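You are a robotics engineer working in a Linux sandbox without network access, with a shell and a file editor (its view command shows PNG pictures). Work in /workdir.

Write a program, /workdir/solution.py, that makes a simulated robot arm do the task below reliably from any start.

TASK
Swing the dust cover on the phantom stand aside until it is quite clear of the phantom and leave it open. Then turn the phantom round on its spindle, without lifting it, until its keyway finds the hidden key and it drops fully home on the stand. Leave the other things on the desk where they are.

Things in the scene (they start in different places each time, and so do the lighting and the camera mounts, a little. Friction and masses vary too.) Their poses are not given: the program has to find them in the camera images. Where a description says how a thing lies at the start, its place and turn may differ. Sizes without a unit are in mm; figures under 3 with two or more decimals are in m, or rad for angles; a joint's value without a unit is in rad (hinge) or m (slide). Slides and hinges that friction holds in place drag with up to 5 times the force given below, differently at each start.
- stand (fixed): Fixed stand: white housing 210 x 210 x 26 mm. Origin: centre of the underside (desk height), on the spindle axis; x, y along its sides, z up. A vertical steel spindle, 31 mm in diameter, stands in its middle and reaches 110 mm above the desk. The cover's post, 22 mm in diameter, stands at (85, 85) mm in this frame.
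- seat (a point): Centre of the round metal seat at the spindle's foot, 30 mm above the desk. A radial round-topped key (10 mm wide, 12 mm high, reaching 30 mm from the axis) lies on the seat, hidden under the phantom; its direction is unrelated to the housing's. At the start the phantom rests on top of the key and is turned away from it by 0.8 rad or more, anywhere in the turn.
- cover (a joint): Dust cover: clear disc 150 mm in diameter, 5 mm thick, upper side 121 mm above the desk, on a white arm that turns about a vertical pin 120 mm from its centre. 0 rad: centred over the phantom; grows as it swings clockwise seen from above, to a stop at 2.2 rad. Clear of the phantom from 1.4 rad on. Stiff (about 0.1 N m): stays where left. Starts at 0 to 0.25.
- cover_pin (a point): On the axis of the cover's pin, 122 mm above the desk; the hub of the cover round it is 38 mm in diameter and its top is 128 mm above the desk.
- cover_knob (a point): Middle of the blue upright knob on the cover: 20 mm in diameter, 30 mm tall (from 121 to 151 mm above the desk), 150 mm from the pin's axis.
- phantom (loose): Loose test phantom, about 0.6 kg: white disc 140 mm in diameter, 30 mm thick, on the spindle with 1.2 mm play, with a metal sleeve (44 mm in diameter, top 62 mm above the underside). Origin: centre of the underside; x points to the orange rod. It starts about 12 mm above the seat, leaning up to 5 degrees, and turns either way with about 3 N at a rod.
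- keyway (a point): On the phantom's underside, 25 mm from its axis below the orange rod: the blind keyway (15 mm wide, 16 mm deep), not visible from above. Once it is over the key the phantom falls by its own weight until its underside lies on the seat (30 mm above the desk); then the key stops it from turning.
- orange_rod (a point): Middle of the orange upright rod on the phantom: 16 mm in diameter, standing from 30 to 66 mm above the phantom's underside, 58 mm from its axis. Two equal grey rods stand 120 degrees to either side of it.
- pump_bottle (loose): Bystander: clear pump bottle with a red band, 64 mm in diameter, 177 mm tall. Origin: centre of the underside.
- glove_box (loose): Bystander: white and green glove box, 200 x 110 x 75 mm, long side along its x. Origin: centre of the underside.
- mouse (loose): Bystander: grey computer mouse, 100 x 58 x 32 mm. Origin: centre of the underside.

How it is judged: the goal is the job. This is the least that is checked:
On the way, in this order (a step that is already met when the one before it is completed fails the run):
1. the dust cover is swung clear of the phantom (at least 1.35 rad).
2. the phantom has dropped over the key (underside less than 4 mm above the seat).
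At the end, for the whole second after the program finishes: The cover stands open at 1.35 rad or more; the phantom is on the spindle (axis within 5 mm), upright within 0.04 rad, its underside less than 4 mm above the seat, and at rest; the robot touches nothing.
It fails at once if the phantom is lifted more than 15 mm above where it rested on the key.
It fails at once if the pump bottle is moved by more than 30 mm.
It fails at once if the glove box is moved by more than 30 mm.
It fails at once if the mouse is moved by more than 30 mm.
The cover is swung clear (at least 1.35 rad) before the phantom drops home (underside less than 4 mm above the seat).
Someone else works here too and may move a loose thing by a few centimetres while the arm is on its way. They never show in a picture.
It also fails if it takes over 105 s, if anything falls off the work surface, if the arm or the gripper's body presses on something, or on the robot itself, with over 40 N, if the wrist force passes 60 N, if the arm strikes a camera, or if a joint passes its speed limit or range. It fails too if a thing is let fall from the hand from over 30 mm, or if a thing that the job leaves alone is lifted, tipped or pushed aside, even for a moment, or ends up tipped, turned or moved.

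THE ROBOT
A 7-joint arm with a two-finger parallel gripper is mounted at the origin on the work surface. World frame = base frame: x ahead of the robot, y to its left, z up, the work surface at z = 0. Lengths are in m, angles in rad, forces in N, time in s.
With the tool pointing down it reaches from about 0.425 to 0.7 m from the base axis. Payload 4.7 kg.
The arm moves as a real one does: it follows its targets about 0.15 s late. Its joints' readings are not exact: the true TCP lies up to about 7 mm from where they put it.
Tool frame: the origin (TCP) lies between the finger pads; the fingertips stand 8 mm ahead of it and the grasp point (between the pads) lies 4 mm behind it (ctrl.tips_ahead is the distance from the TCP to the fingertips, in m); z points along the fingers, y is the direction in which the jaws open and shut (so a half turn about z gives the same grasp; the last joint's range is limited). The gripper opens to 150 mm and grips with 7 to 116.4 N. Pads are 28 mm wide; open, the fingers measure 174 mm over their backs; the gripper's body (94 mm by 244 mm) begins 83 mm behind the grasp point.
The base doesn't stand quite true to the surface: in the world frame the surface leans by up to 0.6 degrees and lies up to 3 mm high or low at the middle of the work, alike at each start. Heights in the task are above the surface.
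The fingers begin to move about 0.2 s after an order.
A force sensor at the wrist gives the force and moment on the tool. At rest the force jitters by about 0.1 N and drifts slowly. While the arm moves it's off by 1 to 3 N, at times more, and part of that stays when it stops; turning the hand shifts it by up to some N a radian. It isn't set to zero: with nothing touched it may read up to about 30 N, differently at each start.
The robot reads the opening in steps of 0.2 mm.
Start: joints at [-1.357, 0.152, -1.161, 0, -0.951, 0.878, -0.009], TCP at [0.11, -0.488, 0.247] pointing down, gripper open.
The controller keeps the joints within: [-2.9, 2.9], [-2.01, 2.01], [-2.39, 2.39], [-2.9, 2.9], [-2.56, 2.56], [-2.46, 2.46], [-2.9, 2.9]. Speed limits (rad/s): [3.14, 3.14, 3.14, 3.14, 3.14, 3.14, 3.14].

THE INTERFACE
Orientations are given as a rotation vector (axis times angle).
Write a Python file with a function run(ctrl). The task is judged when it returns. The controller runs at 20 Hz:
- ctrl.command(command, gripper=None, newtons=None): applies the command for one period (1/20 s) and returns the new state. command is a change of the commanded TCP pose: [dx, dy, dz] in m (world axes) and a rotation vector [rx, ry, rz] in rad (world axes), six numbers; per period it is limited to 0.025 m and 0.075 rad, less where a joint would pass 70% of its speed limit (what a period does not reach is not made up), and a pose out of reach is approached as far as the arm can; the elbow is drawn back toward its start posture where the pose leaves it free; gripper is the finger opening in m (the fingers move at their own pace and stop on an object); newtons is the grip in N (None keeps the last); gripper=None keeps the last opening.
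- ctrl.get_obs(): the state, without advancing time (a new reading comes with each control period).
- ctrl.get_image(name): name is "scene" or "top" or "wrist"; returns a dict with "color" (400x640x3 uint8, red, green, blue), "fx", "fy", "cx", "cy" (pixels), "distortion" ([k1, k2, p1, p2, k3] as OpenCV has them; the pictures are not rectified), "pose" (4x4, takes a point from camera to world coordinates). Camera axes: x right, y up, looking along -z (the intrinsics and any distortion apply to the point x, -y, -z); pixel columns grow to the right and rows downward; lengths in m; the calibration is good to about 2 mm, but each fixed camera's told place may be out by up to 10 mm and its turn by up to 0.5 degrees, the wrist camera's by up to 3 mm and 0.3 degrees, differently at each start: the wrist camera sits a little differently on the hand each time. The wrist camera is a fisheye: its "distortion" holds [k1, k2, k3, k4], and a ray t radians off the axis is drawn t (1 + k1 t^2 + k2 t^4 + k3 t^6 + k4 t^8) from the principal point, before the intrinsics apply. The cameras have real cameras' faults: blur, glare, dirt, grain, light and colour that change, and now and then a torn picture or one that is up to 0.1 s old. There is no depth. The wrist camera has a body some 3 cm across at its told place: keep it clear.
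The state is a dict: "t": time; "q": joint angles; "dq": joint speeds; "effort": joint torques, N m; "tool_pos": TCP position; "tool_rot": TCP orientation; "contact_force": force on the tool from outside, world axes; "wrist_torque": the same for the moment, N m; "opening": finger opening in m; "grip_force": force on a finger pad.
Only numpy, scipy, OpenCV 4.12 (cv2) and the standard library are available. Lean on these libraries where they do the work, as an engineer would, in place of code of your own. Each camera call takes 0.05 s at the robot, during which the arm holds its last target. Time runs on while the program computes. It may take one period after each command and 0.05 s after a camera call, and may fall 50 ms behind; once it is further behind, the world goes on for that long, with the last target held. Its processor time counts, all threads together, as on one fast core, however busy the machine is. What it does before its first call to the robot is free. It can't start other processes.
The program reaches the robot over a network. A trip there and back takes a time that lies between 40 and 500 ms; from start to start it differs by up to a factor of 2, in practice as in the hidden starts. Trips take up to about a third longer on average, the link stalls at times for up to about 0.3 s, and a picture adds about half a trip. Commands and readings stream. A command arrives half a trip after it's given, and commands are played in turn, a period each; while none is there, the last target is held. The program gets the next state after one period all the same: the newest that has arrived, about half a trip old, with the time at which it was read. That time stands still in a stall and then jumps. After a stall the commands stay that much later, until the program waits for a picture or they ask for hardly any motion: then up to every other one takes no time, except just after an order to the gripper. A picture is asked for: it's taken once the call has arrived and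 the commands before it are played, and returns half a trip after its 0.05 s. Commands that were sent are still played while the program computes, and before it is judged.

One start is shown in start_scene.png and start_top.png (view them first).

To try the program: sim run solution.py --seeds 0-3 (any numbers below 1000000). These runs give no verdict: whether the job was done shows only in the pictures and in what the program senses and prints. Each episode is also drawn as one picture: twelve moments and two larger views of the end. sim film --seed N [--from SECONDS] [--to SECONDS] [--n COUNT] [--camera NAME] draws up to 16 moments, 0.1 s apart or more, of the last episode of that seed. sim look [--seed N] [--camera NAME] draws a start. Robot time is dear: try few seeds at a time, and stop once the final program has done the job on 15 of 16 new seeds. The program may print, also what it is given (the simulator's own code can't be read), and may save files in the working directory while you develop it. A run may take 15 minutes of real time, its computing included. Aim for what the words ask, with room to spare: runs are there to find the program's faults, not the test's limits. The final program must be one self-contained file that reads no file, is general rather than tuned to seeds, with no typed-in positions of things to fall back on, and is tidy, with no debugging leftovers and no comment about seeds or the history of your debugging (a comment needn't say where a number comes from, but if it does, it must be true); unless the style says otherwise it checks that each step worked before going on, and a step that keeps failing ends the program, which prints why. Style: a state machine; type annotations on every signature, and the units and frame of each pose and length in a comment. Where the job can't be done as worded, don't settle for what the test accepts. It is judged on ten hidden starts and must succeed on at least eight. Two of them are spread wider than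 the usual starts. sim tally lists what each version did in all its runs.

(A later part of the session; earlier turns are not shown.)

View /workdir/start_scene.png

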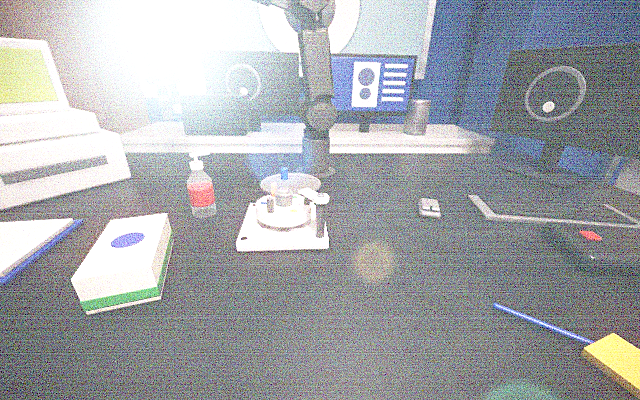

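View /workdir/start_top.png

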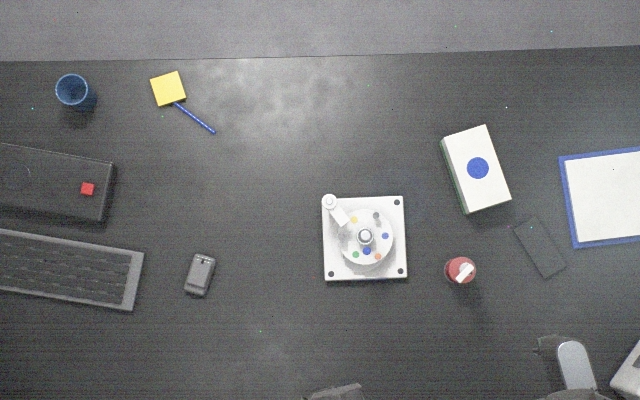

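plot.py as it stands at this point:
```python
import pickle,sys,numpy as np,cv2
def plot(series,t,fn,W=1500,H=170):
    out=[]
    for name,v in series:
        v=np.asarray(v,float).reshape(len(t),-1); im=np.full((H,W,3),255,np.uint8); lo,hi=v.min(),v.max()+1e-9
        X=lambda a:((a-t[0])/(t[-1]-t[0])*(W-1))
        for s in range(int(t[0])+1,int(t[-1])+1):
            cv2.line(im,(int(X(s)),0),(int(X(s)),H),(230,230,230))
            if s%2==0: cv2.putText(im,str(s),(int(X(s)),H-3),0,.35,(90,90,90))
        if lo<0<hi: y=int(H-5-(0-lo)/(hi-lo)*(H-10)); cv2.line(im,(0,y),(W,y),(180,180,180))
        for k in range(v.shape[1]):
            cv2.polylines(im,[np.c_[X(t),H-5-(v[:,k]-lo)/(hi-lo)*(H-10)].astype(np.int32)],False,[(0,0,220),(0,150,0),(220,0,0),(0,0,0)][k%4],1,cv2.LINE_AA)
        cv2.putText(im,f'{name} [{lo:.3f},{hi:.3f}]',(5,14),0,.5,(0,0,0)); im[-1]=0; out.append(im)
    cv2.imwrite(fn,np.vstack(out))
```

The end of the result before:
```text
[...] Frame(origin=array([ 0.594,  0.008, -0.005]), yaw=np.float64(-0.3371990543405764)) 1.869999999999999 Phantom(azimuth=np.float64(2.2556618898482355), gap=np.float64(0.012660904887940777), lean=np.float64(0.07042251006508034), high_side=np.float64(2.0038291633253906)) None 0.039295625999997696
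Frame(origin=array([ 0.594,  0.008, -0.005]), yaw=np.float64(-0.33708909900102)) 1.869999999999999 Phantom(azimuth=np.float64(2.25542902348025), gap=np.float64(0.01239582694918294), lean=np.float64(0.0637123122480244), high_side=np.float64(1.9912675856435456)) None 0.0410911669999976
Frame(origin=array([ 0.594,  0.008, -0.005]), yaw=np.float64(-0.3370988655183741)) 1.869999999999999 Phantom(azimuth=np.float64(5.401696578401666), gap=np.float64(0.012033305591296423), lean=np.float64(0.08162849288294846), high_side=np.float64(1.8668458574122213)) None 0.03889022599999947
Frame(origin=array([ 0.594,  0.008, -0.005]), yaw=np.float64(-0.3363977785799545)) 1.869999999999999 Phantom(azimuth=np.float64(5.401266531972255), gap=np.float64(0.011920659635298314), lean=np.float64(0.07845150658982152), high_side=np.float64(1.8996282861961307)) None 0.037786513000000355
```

```bash
cd /workdir; cat > pl.py <<'E'
from plot import *
D,L,E=pickle.load(open(sys.argv[1],'rb'))
t0=float(sys.argv[2]) if len(sys.argv)>2 else 0; t1=float(sys.argv[3]) if len(sys.argv)>3 else 999
L=[o for o in L if t0<o['t']<t1]
g=lambda k:np.array([o[k] for o in L])
t=g('t');F=g('contact_force');F=F-F[0];y=g('cmd')[:,5]+1.7936;e=(g('tool_pos')-g('cmd')[:,:3]-[.11,-.488,.247])*1e3
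tool=lambda F:np.c_[F[:,0]*np.cos(y)+F[:,1]*np.sin(y),-F[:,0]*np.sin(y)+F[:,1]*np.cos(y),F[:,2]]
plot([('Ftool',tool(F)),('T',tool(g('wrist_torque'))),('err',tool(e).clip(-15,15)),('open',g('opening').clip(.035,.1)),('2grip',2*g('grip_force')),('yaw',y),('z',g('tool_pos')[:,2]-E[-1][3][0][2]-.008)],t,'m.png')
E
sim run dev.py --seeds 0
```

```text
seed 0: ran (35.54 s, 0.27 s of it while the program computed)
  peaks (forces smoothed over 0.04 s; joint_speed as a share of its limit): {'wrist_N': 13.59, 'joint_speed': 0.46}
  printed:
      [find_stand 0.0-0.2]
      [approach 0.2-3.9] [ 0.594  0.008 -0.004] -0.34
      [open_cover 3.9-14.5]
    Cover at 1.89 rad; phantom 12.5 mm above the seat, leaning 0.068 rad.
      [inspect 14.5-17.9] az 2.26 dir -1 exp 0.33 turned 0.00 None
      [turn_phantom 17.9-30.6] az 1.28 dir -1 exp 0.33 turned 0.98 None
    Cover at 1.88 rad; phantom 1.7 mm above the seat, leaning 0.027 rad.
      [inspect 30.6-34.1] az 1.28 dir -1 exp 0.33 turned 0.98 None
    Done: the cover is open and the phantom is home.
    log data/run_2181354.pkl
seed 0 drawn, picture: /workdir/pics/film_3_0.png
1 run
```

```bash
cd /workdir; python3 pl.py data/run_2181354.pkl 19 32; python3 -c "
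import pickle,numpy as np
np.set_printoptions(precision=3,suppress=True,linewidth=190)
D,L,E=pickle.load(open('data/run_2181354.pkl','rb'))
for o in L:
    if 27<o['t']<30: print(round(o['t'],2),round(o['cmd'][5],3),round(2*o['grip_force'],1),round(o['opening'],4),o['contact_force'].round(1),o['tool_pos'].round(4))
"
```

View /workdir/m.png

View /workdir/pics/film_3_0.png

```text
27.05 0.221 0.1 0.04 [  3.7  10.1 -14.8] [ 0.622 -0.043  0.092]
27.1 0.211 0.6 0.04 [  5.   10.9 -15.2] [ 0.621 -0.043  0.092]
27.15 0.201 0.6 0.04 [  4.8  10.5 -15. ] [ 0.621 -0.043  0.092]
27.2 0.191 0.6 0.04 [  3.9  10.6 -14.8] [ 0.62  -0.043  0.092]
27.25 0.181 0.6 0.04 [  4.8  10.5 -15.5] [ 0.62  -0.044  0.092]
27.3 0.171 0.6 0.04 [  5.1  10.6 -15.8] [ 0.619 -0.044  0.092]
27.35 0.161 0.6 0.04 [  4.8  10.8 -15.4] [ 0.619 -0.044  0.092]
27.4 0.151 0.6 0.04 [  4.9  10.7 -14.7] [ 0.618 -0.044  0.092]
27.45 0.141 0.7 0.04 [  4.9  11.  -14.4] [ 0.618 -0.045  0.092]
27.5 0.131 0.7 0.04 [  4.9  11.7 -14.3] [ 0.617 -0.045  0.092]
27.55 0.121 0.6 0.04 [  4.8  11.5 -15. ] [ 0.617 -0.045  0.092]
27.6 0.111 0.6 0.04 [  4.6  11.4 -14.5] [ 0.616 -0.045  0.092]
27.65 0.101 0.6 0.04 [  4.6  11.1 -14.7] [ 0.615 -0.046  0.092]
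27.7 0.091 0.6 0.04 [  4.9  11.1 -15. ] [ 0.615 -0.046  0.092]
27.75 0.081 0.6 0.04 [  4.8  10.9 -14.5] [ 0.614 -0.046  0.092]
27.8 0.071 0.6 0.04 [  5.1  11.3 -14.5] [ 0.614 -0.046  0.092]
27.85 0.061 0.6 0.04 [  4.4  11.1 -14.5] [ 0.613 -0.046  0.092]
27.9 0.051 1.0 0.04 [  5.4  11.3 -14.8] [ 0.613 -0.047  0.092]
27.95 0.041 1.0 0.04 [  5.2  11.2 -14.5] [ 0.613 -0.047  0.092]
28.0 0.031 0.7 0.04 [  5.4  11.2 -14.6] [ 0.613 -0.047  0.092]
28.05 0.021 0.9 0.04 [  6.1  11.1 -14.9] [ 0.613 -0.047  0.092]
28.1 0.011 1.6 0.04 [  6.6  11.7 -14.7] [ 0.612 -0.047  0.092]
28.15 0.001 2.3 0.04 [  7.4  12.6 -16.2] [ 0.612 -0.047  0.092]
28.2 -0.009 2.6 0.04 [  7.   13.1 -16. ] [ 0.611 -0.047  0.092]
28.25 -0.019 2.9 0.04 [  7.2  13.3 -16.1] [ 0.61  -0.047  0.092]
28.3 -0.029 4.2 0.04 [  8.5  15.  -16.1] [ 0.61  -0.047  0.092]
28.35 -0.039 5.5 0.04 [  9.9  15.4 -17. ] [ 0.61  -0.047  0.092]
28.4 -0.049 6.4 0.04 [ 10.7  16.1 -17.1] [ 0.61  -0.047  0.092]
28.45 -0.059 7.2 0.04 [ 11.2  16.8 -18.2] [ 0.609 -0.047  0.092]
28.5 -0.069 8.1 0.04 [ 12.2  17.  -18.6] [ 0.609 -0.047  0.092]
28.55 -0.069 8.9 0.04 [ 13.3  17.7 -19.5] [ 0.609 -0.047  0.092]
28.6 -0.065 9.3 0.04 [ 14.   18.8 -20.2] [ 0.609 -0.046  0.092]
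28.65 -0.057 9.5 0.04 [ 14.6  19.5 -20. ] [ 0.609 -0.046  0.092]
28.7 -0.042 9.8 0.04 [ 14.4  20.4 -20.4] [ 0.609 -0.046  0.092]
28.75 -0.019 9.9 0.04 [ 14.   20.8 -20.8] [ 0.609 -0.046  0.092]
28.8 0.01 9.9 0.04 [ 14.5  21.1 -20.7] [ 0.609 -0.046  0.092]
28.85 0.045 9.8 0.04 [ 14.4  20.9 -20.6] [ 0.609 -0.046  0.092]
28.9 0.081 9.7 0.04 [ 14.1  19.7 -20.3] [ 0.609 -0.046  0.092]
28.95 0.115 9.4 0.04 [ 14.1  18.9 -20.3] [ 0.609 -0.046  0.092]
29.0 0.145 8.6 0.04 [ 13.5  16.5 -19. ] [ 0.609 -0.047  0.092]
29.05 0.167 7.4 0.04 [ 12.   14.7 -17.6] [ 0.609 -0.047  0.092]
29.1 0.183 6.1 0.04 [ 11.7  11.8 -16.2] [ 0.609 -0.048  0.092]
29.15 0.191 3.3 0.04 [  9.    9.3 -15.2] [ 0.61  -0.048  0.092]
29.2 0.194 1.5 0.04 [  6.8   8.8 -13.9] [ 0.61  -0.048  0.092]
29.25 0.195 0.5 0.04 [  5.    9.9 -14.2] [ 0.61  -0.048  0.092]
29.3 0.195 0.0 0.04 [  4.2  10.1 -14.5] [ 0.611 -0.048  0.092]
29.35 0.195 0.0 0.04 [  4.4  10.6 -14.2] [ 0.611 -0.048  0.091]
29.4 0.195 0.0 0.04 [  3.9  10.  -14.7] [ 0.612 -0.048  0.091]
29.45 0.195 0.0 0.04 [  4.1  10.2 -14.6] [ 0.613 -0.048  0.092]
29.5 0.195 0.0 0.04 [  4.2  11.  -14.6] [ 0.614 -0.047  0.092]
29.55 0.195 0.0 0.04 [  4.2  10.8 -15.4] [ 0.615 -0.047  0.092]
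29.6 0.195 0.0 0.04 [  3.7  10.7 -16. ] [ 0.615 -0.046  0.093]
29.65 0.195 0.0 0.04 [  4.3  10.6 -16.7] [ 0.616 -0.046  0.095]
29.7 0.195 0.0 0.04 [  4.9  10.2 -16.4] [ 0.616 -0.045  0.097]
29.75 0.195 0.0 0.04 [  4.1  11.4 -15. ] [ 0.617 -0.045  0.101]
29.8 0.195 0.0 0.04 [  4.4  11.1 -15.2] [ 0.617 -0.045  0.105]
29.85 0.195 0.0 0.04 [  5.2  11.  -16.3] [ 0.617 -0.045  0.11 ]
29.9 0.195 0.0 0.04 [  4.7  10.7 -16.6] [ 0.617 -0.045  0.116]
29.95 0.195 0.0 0.04 [  4.4  11.  -15. ] [ 0.617 -0.045  0.123]
```

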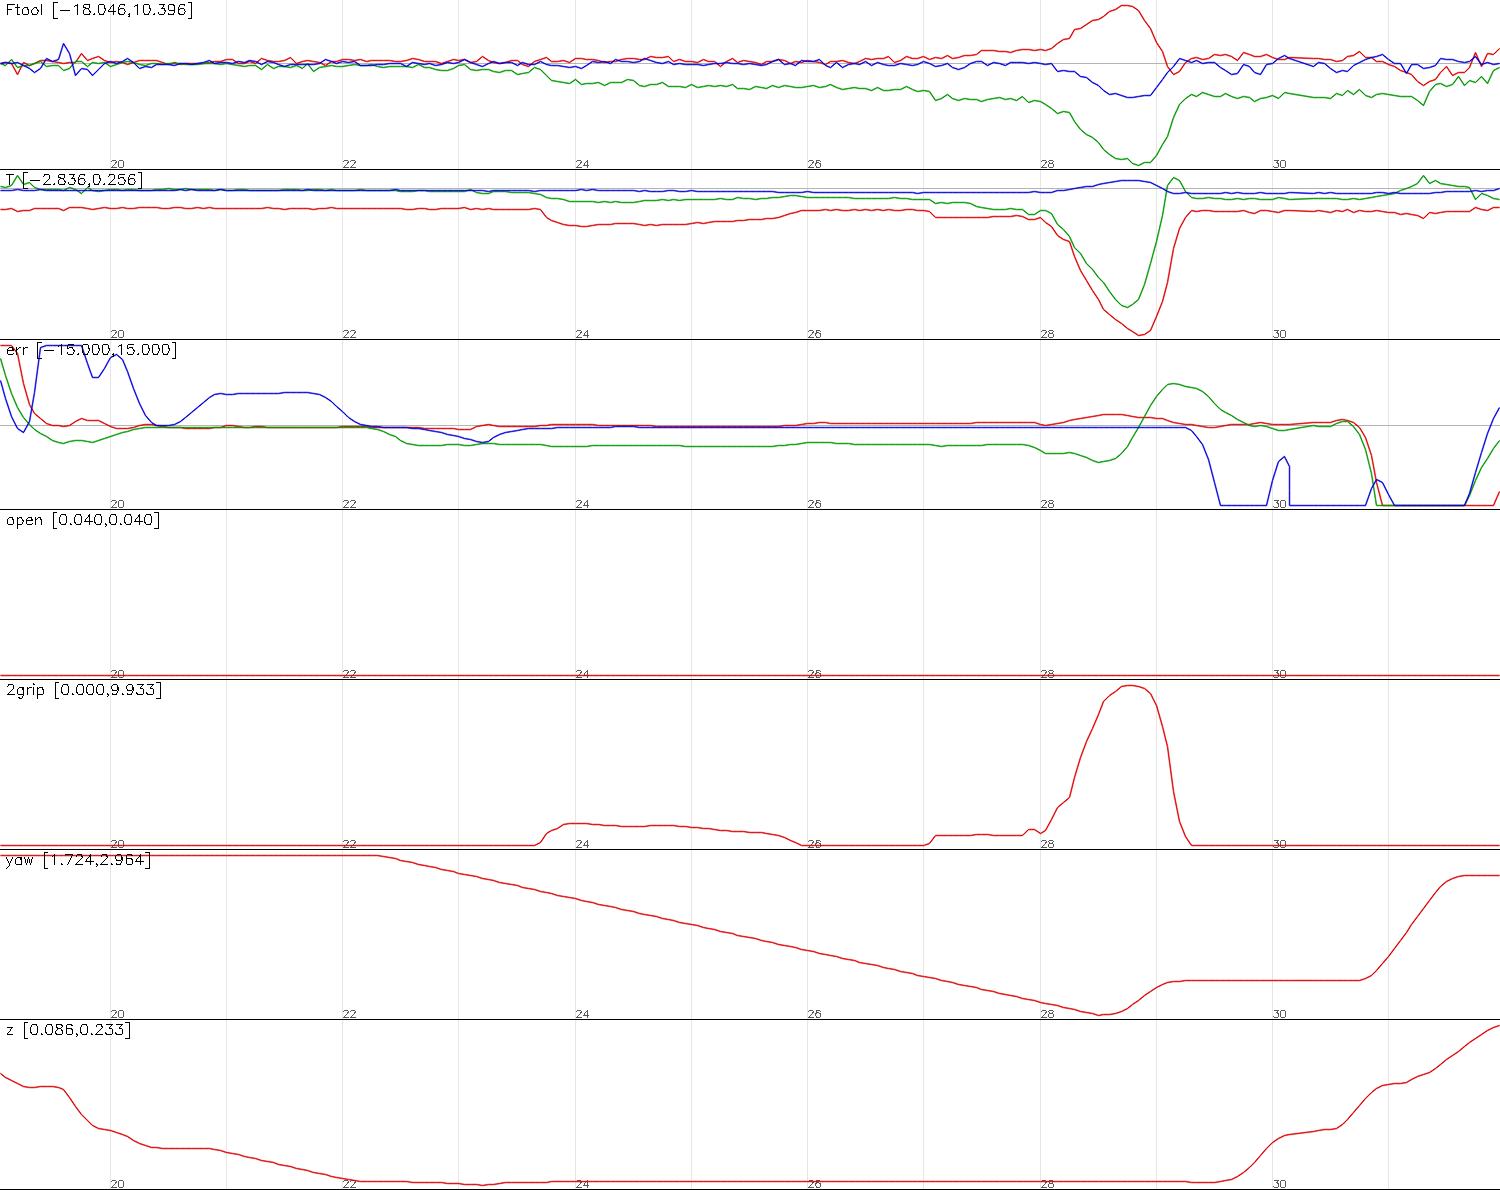

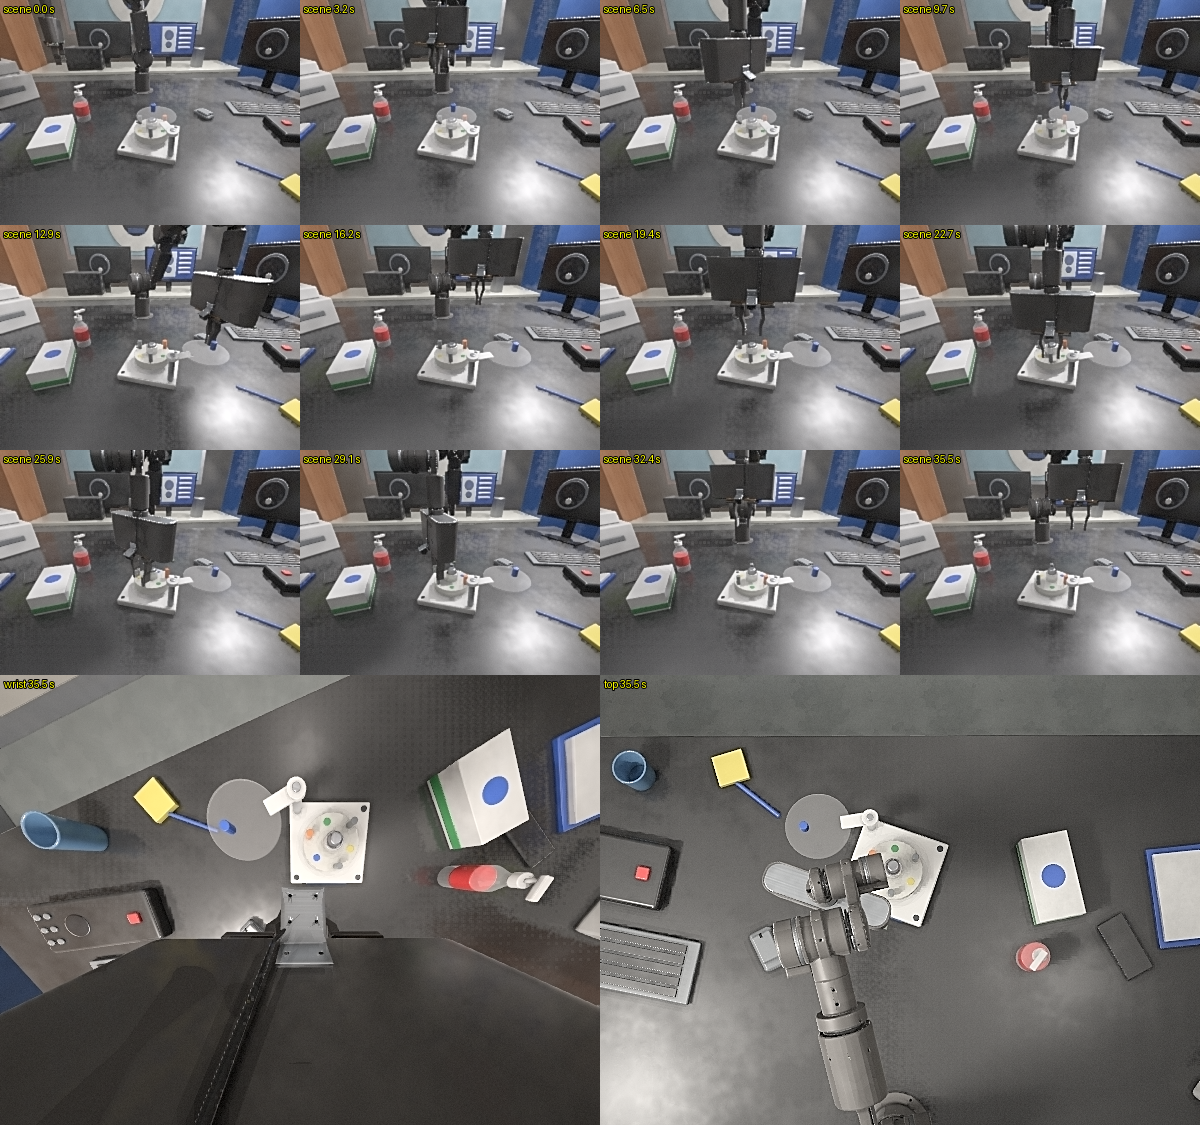

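```bash
cd /workdir; sim run dev.py --seeds 2; sim run dev.py --seeds 31; sim run dev.py --seeds 10;  sim run dev.py --seeds 18
```

```text
seed 2: ran (81.84 s, 0.43 s of it while the program computed)
  peaks (forces smoothed over 0.04 s; joint_speed as a share of its limit): {'wrist_N': 17.04, 'joint_speed': 0.52}
  printed:
      [find_stand 0.0-0.2]
      [approach 0.2-3.6] [ 0.438 -0.107 -0.008] -0.29
      [open_cover 3.6-14.2]
    Cover at 1.90 rad; phantom 14.2 mm above the seat, leaning 0.052 rad.
      [inspect 14.2-17.8] az 4.98 dir -1 exp 1.42 turned 0.00 [ 0.044 -0.192  0.   ]
      [turn_phantom 17.8-34.4] az 3.18 dir -1 exp 1.42 turned 1.80 [ 0.044 -0.192  0.   ]
    Cover at 1.90 rad; phantom 3.8 mm above the seat, leaning 0.013 rad.
    Trying again: the phantom is not home after turning.
      [inspect 34.4-38.8] az 3.35 dir 1 exp 1.00 turned 0.00 [ 0.044 -0.192  0.   ]
      [turn_phantom 38.8-49.2] az 3.71 dir 1 exp 1.00 turned 0.37 [ 0.044 -0.192  0.   ]
    Cover at 1.90 rad; phantom 3.8 mm above the seat, leaning 0.014 rad.
    Trying again: the phantom is not home after turning.
      [inspect 49.2-53.2] az 3.63 dir -1 exp 1.00 turned 0.00 [ 0.044 -0.192  0.   ]
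      [turn_phantom 53.2-62.7] az 3.24 dir -1 exp 1.00 turned 0.38 [ 0.044 -0.192  0.   ]
    Cover at 1.90 rad; phantom 3.3 mm above the seat, leaning 0.010 rad.
    Trying again: the phantom is not home after turning.
      [inspect 62.7-65.9] az 3.34 dir 1 exp 1.00 turned 0.00 [ 0.044 -0.192  0.   ]
      [turn_phantom 65.9-76.3] az 3.71 dir 1 exp 1.00 turned 0.37 [ 0.044 -0.192  0.   ]
    Cover at 1.90 rad; phantom 3.7 mm above the seat, leaning 0.015 rad.
    Stopped in INSPECT: the phantom is not home after turning.
    log data/run_2182184.pkl
seed 2 drawn, picture: /workdir/pics/film_4_2.png
1 run
seed 31: ran (77.68 s, 0.44 s of it while the program computed)
  peaks (forces smoothed over 0.04 s; joint_speed as a share of its limit): {'wrist_N': 16.45, 'joint_speed': 0.57}
  printed:
      [find_stand 0.0-0.2]
      [approach 0.2-3.3] [ 0.539 -0.18  -0.009] -0.03
      [open_cover 3.3-13.9]
    Cover at 1.90 rad; phantom 13.7 mm above the seat, leaning 0.049 rad.
      [inspect 13.9-17.4] az 3.30 dir 1 exp 0.98 turned 0.00 [-0.084 -0.184  0.   ]
      [turn_phantom 17.4-31.6] az 4.57 dir 1 exp 0.98 turned 1.27 [-0.084 -0.184  0.   ]
    Cover at 1.90 rad; phantom 3.4 mm above the seat, leaning 0.010 rad.
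    Trying again: the phantom is not home after turning.
      [inspect 31.6-35.0] az 4.40 dir -1 exp 1.00 turned 0.00 [-0.084 -0.184  0.   ]
      [turn_phantom 35.0-45.0] az 3.95 dir -1 exp 1.00 turned 0.45 [-0.084 -0.184  0.   ]
    Cover at 1.90 rad; phantom 3.5 mm above the seat, leaning 0.015 rad.
    Trying again: the phantom is not home after turning.
      [inspect 45.0-48.8] az 4.11 dir 1 exp 1.00 turned 0.00 [-0.084 -0.184  0.   ]
      [turn_phantom 48.8-59.0] az 4.58 dir 1 exp 1.00 turned 0.47 [-0.084 -0.184  0.   ]
    Cover at 1.90 rad; phantom 3.6 mm above the seat, leaning 0.010 rad.
    Trying again: the phantom is not home after turning.
      [inspect 59.0-62.4] az 4.40 dir -1 exp 1.00 turned 0.00 [-0.084 -0.184  0.   ]
      [turn_phantom 62.4-72.4] az 3.95 dir -1 exp 1.00 turned 0.45 [-0.084 -0.184  0.   ]
    Cover at 1.90 rad; phantom 3.4 mm above the seat, leaning 0.016 rad.
    Stopped in INSPECT: the phantom is not home after turning.
    log data/run_2182772.pkl
seed 31 drawn, picture: /workdir/pics/film_5_31.png
1 run
seed 10: ran (53.08 s, 0.28 s of it while the program computed)
  peaks (forces smoothed over 0.04 s; joint_speed as a share of its limit): {'wrist_N': 15.35, 'joint_speed': 0.53}
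  printed:
      [find_stand 0.0-0.2]
      [approach 0.2-3.4] [ 0.498 -0.131 -0.008] -0.25
      [open_cover 3.4-14.1]
    Cover at 1.91 rad; phantom 12.5 mm above the seat, leaning 0.073 rad.
      [inspect 14.1-17.6] az 4.51 dir -1 exp 2.48 turned 0.00 [-0.064 -0.16   0.   ]
      [turn_phantom 17.6-38.3] az 2.02 dir -1 exp 2.48 turned 2.49 [-0.064 -0.16   0.   ]
      [turn_phantom 38.3-47.4] az 1.82 dir -1 exp 2.48 turned 2.69 [-0.064 -0.16   0.   ]
    Cover at 1.92 rad; phantom 2.9 mm above the seat, leaning 0.013 rad.
      [inspect 47.4-51.6] az 1.82 dir -1 exp 2.48 turned 2.69 [-0.064 -0.16   0.   ]
    Done: the cover is open and the phantom is home.
    log data/run_2183173.pkl
seed 10 drawn, picture: /workdir/pics/film_6_10.png
1 run
seed 18: ran (82.46 s, 0.46 s of it while the program computed)
  peaks (forces smoothed over 0.04 s; joint_speed as a share of its limit): {'wrist_N': 15.64, 'joint_speed': 0.51}
  printed:
      [find_stand 0.0-0.2]
      [approach 0.2-3.9] [ 0.554 -0.003 -0.007] -0.3
      [open_cover 3.9-14.5]
    Cover at 1.88 rad; phantom 14.0 mm above the seat, leaning 0.058 rad.
      [inspect 14.5-17.9] az 4.64 dir 1 exp 2.38 turned 0.00 [-0.064 -0.3    0.   ]
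      [turn_phantom 17.9-37.9] az 7.11 dir 1 exp 2.38 turned 2.47 [-0.064 -0.3    0.   ]
    Cover at 1.88 rad; phantom 3.7 mm above the seat, leaning 0.012 rad.
    Trying again: the phantom is not home after turning.
      [inspect 37.9-42.0] az 0.62 dir -1 exp 1.00 turned 0.00 [-0.064 -0.3    0.   ]
      [turn_phantom 42.0-51.4] az 0.28 dir -1 exp 1.00 turned 0.34 [-0.064 -0.3    0.   ]
    Cover at 1.88 rad; phantom 3.7 mm above the seat, leaning 0.010 rad.
    Trying again: the phantom is not home after turning.
      [inspect 51.4-54.9] az 0.34 dir 1 exp 1.00 turned 0.00 [-0.06 -0.3   0.  ]
      [turn_phantom 54.9-64.5] az 0.71 dir 1 exp 1.00 turned 0.36 [-0.06 -0.3   0.  ]
    Cover at 1.88 rad; phantom 3.6 mm above the seat, leaning 0.012 rad.
    Trying again: the phantom is not home after turning.
      [inspect 64.5-67.9] az 0.62 dir -1 exp 1.00 turned 0.00 [-0.064 -0.3    0.   ]
      [turn_phantom 67.9-77.6] az 0.26 dir -1 exp 1.00 turned 0.37 [-0.064 -0.3    0.   ]
    Cover at 1.88 rad; phantom 3.3 mm above the seat, leaning 0.014 rad.
    Stopped in INSPECT: the phantom is not home after turning.
    log data/run_2183726.pkl
seed 18 drawn, picture: /workdir/pics/film_7_18.png
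1 run
```

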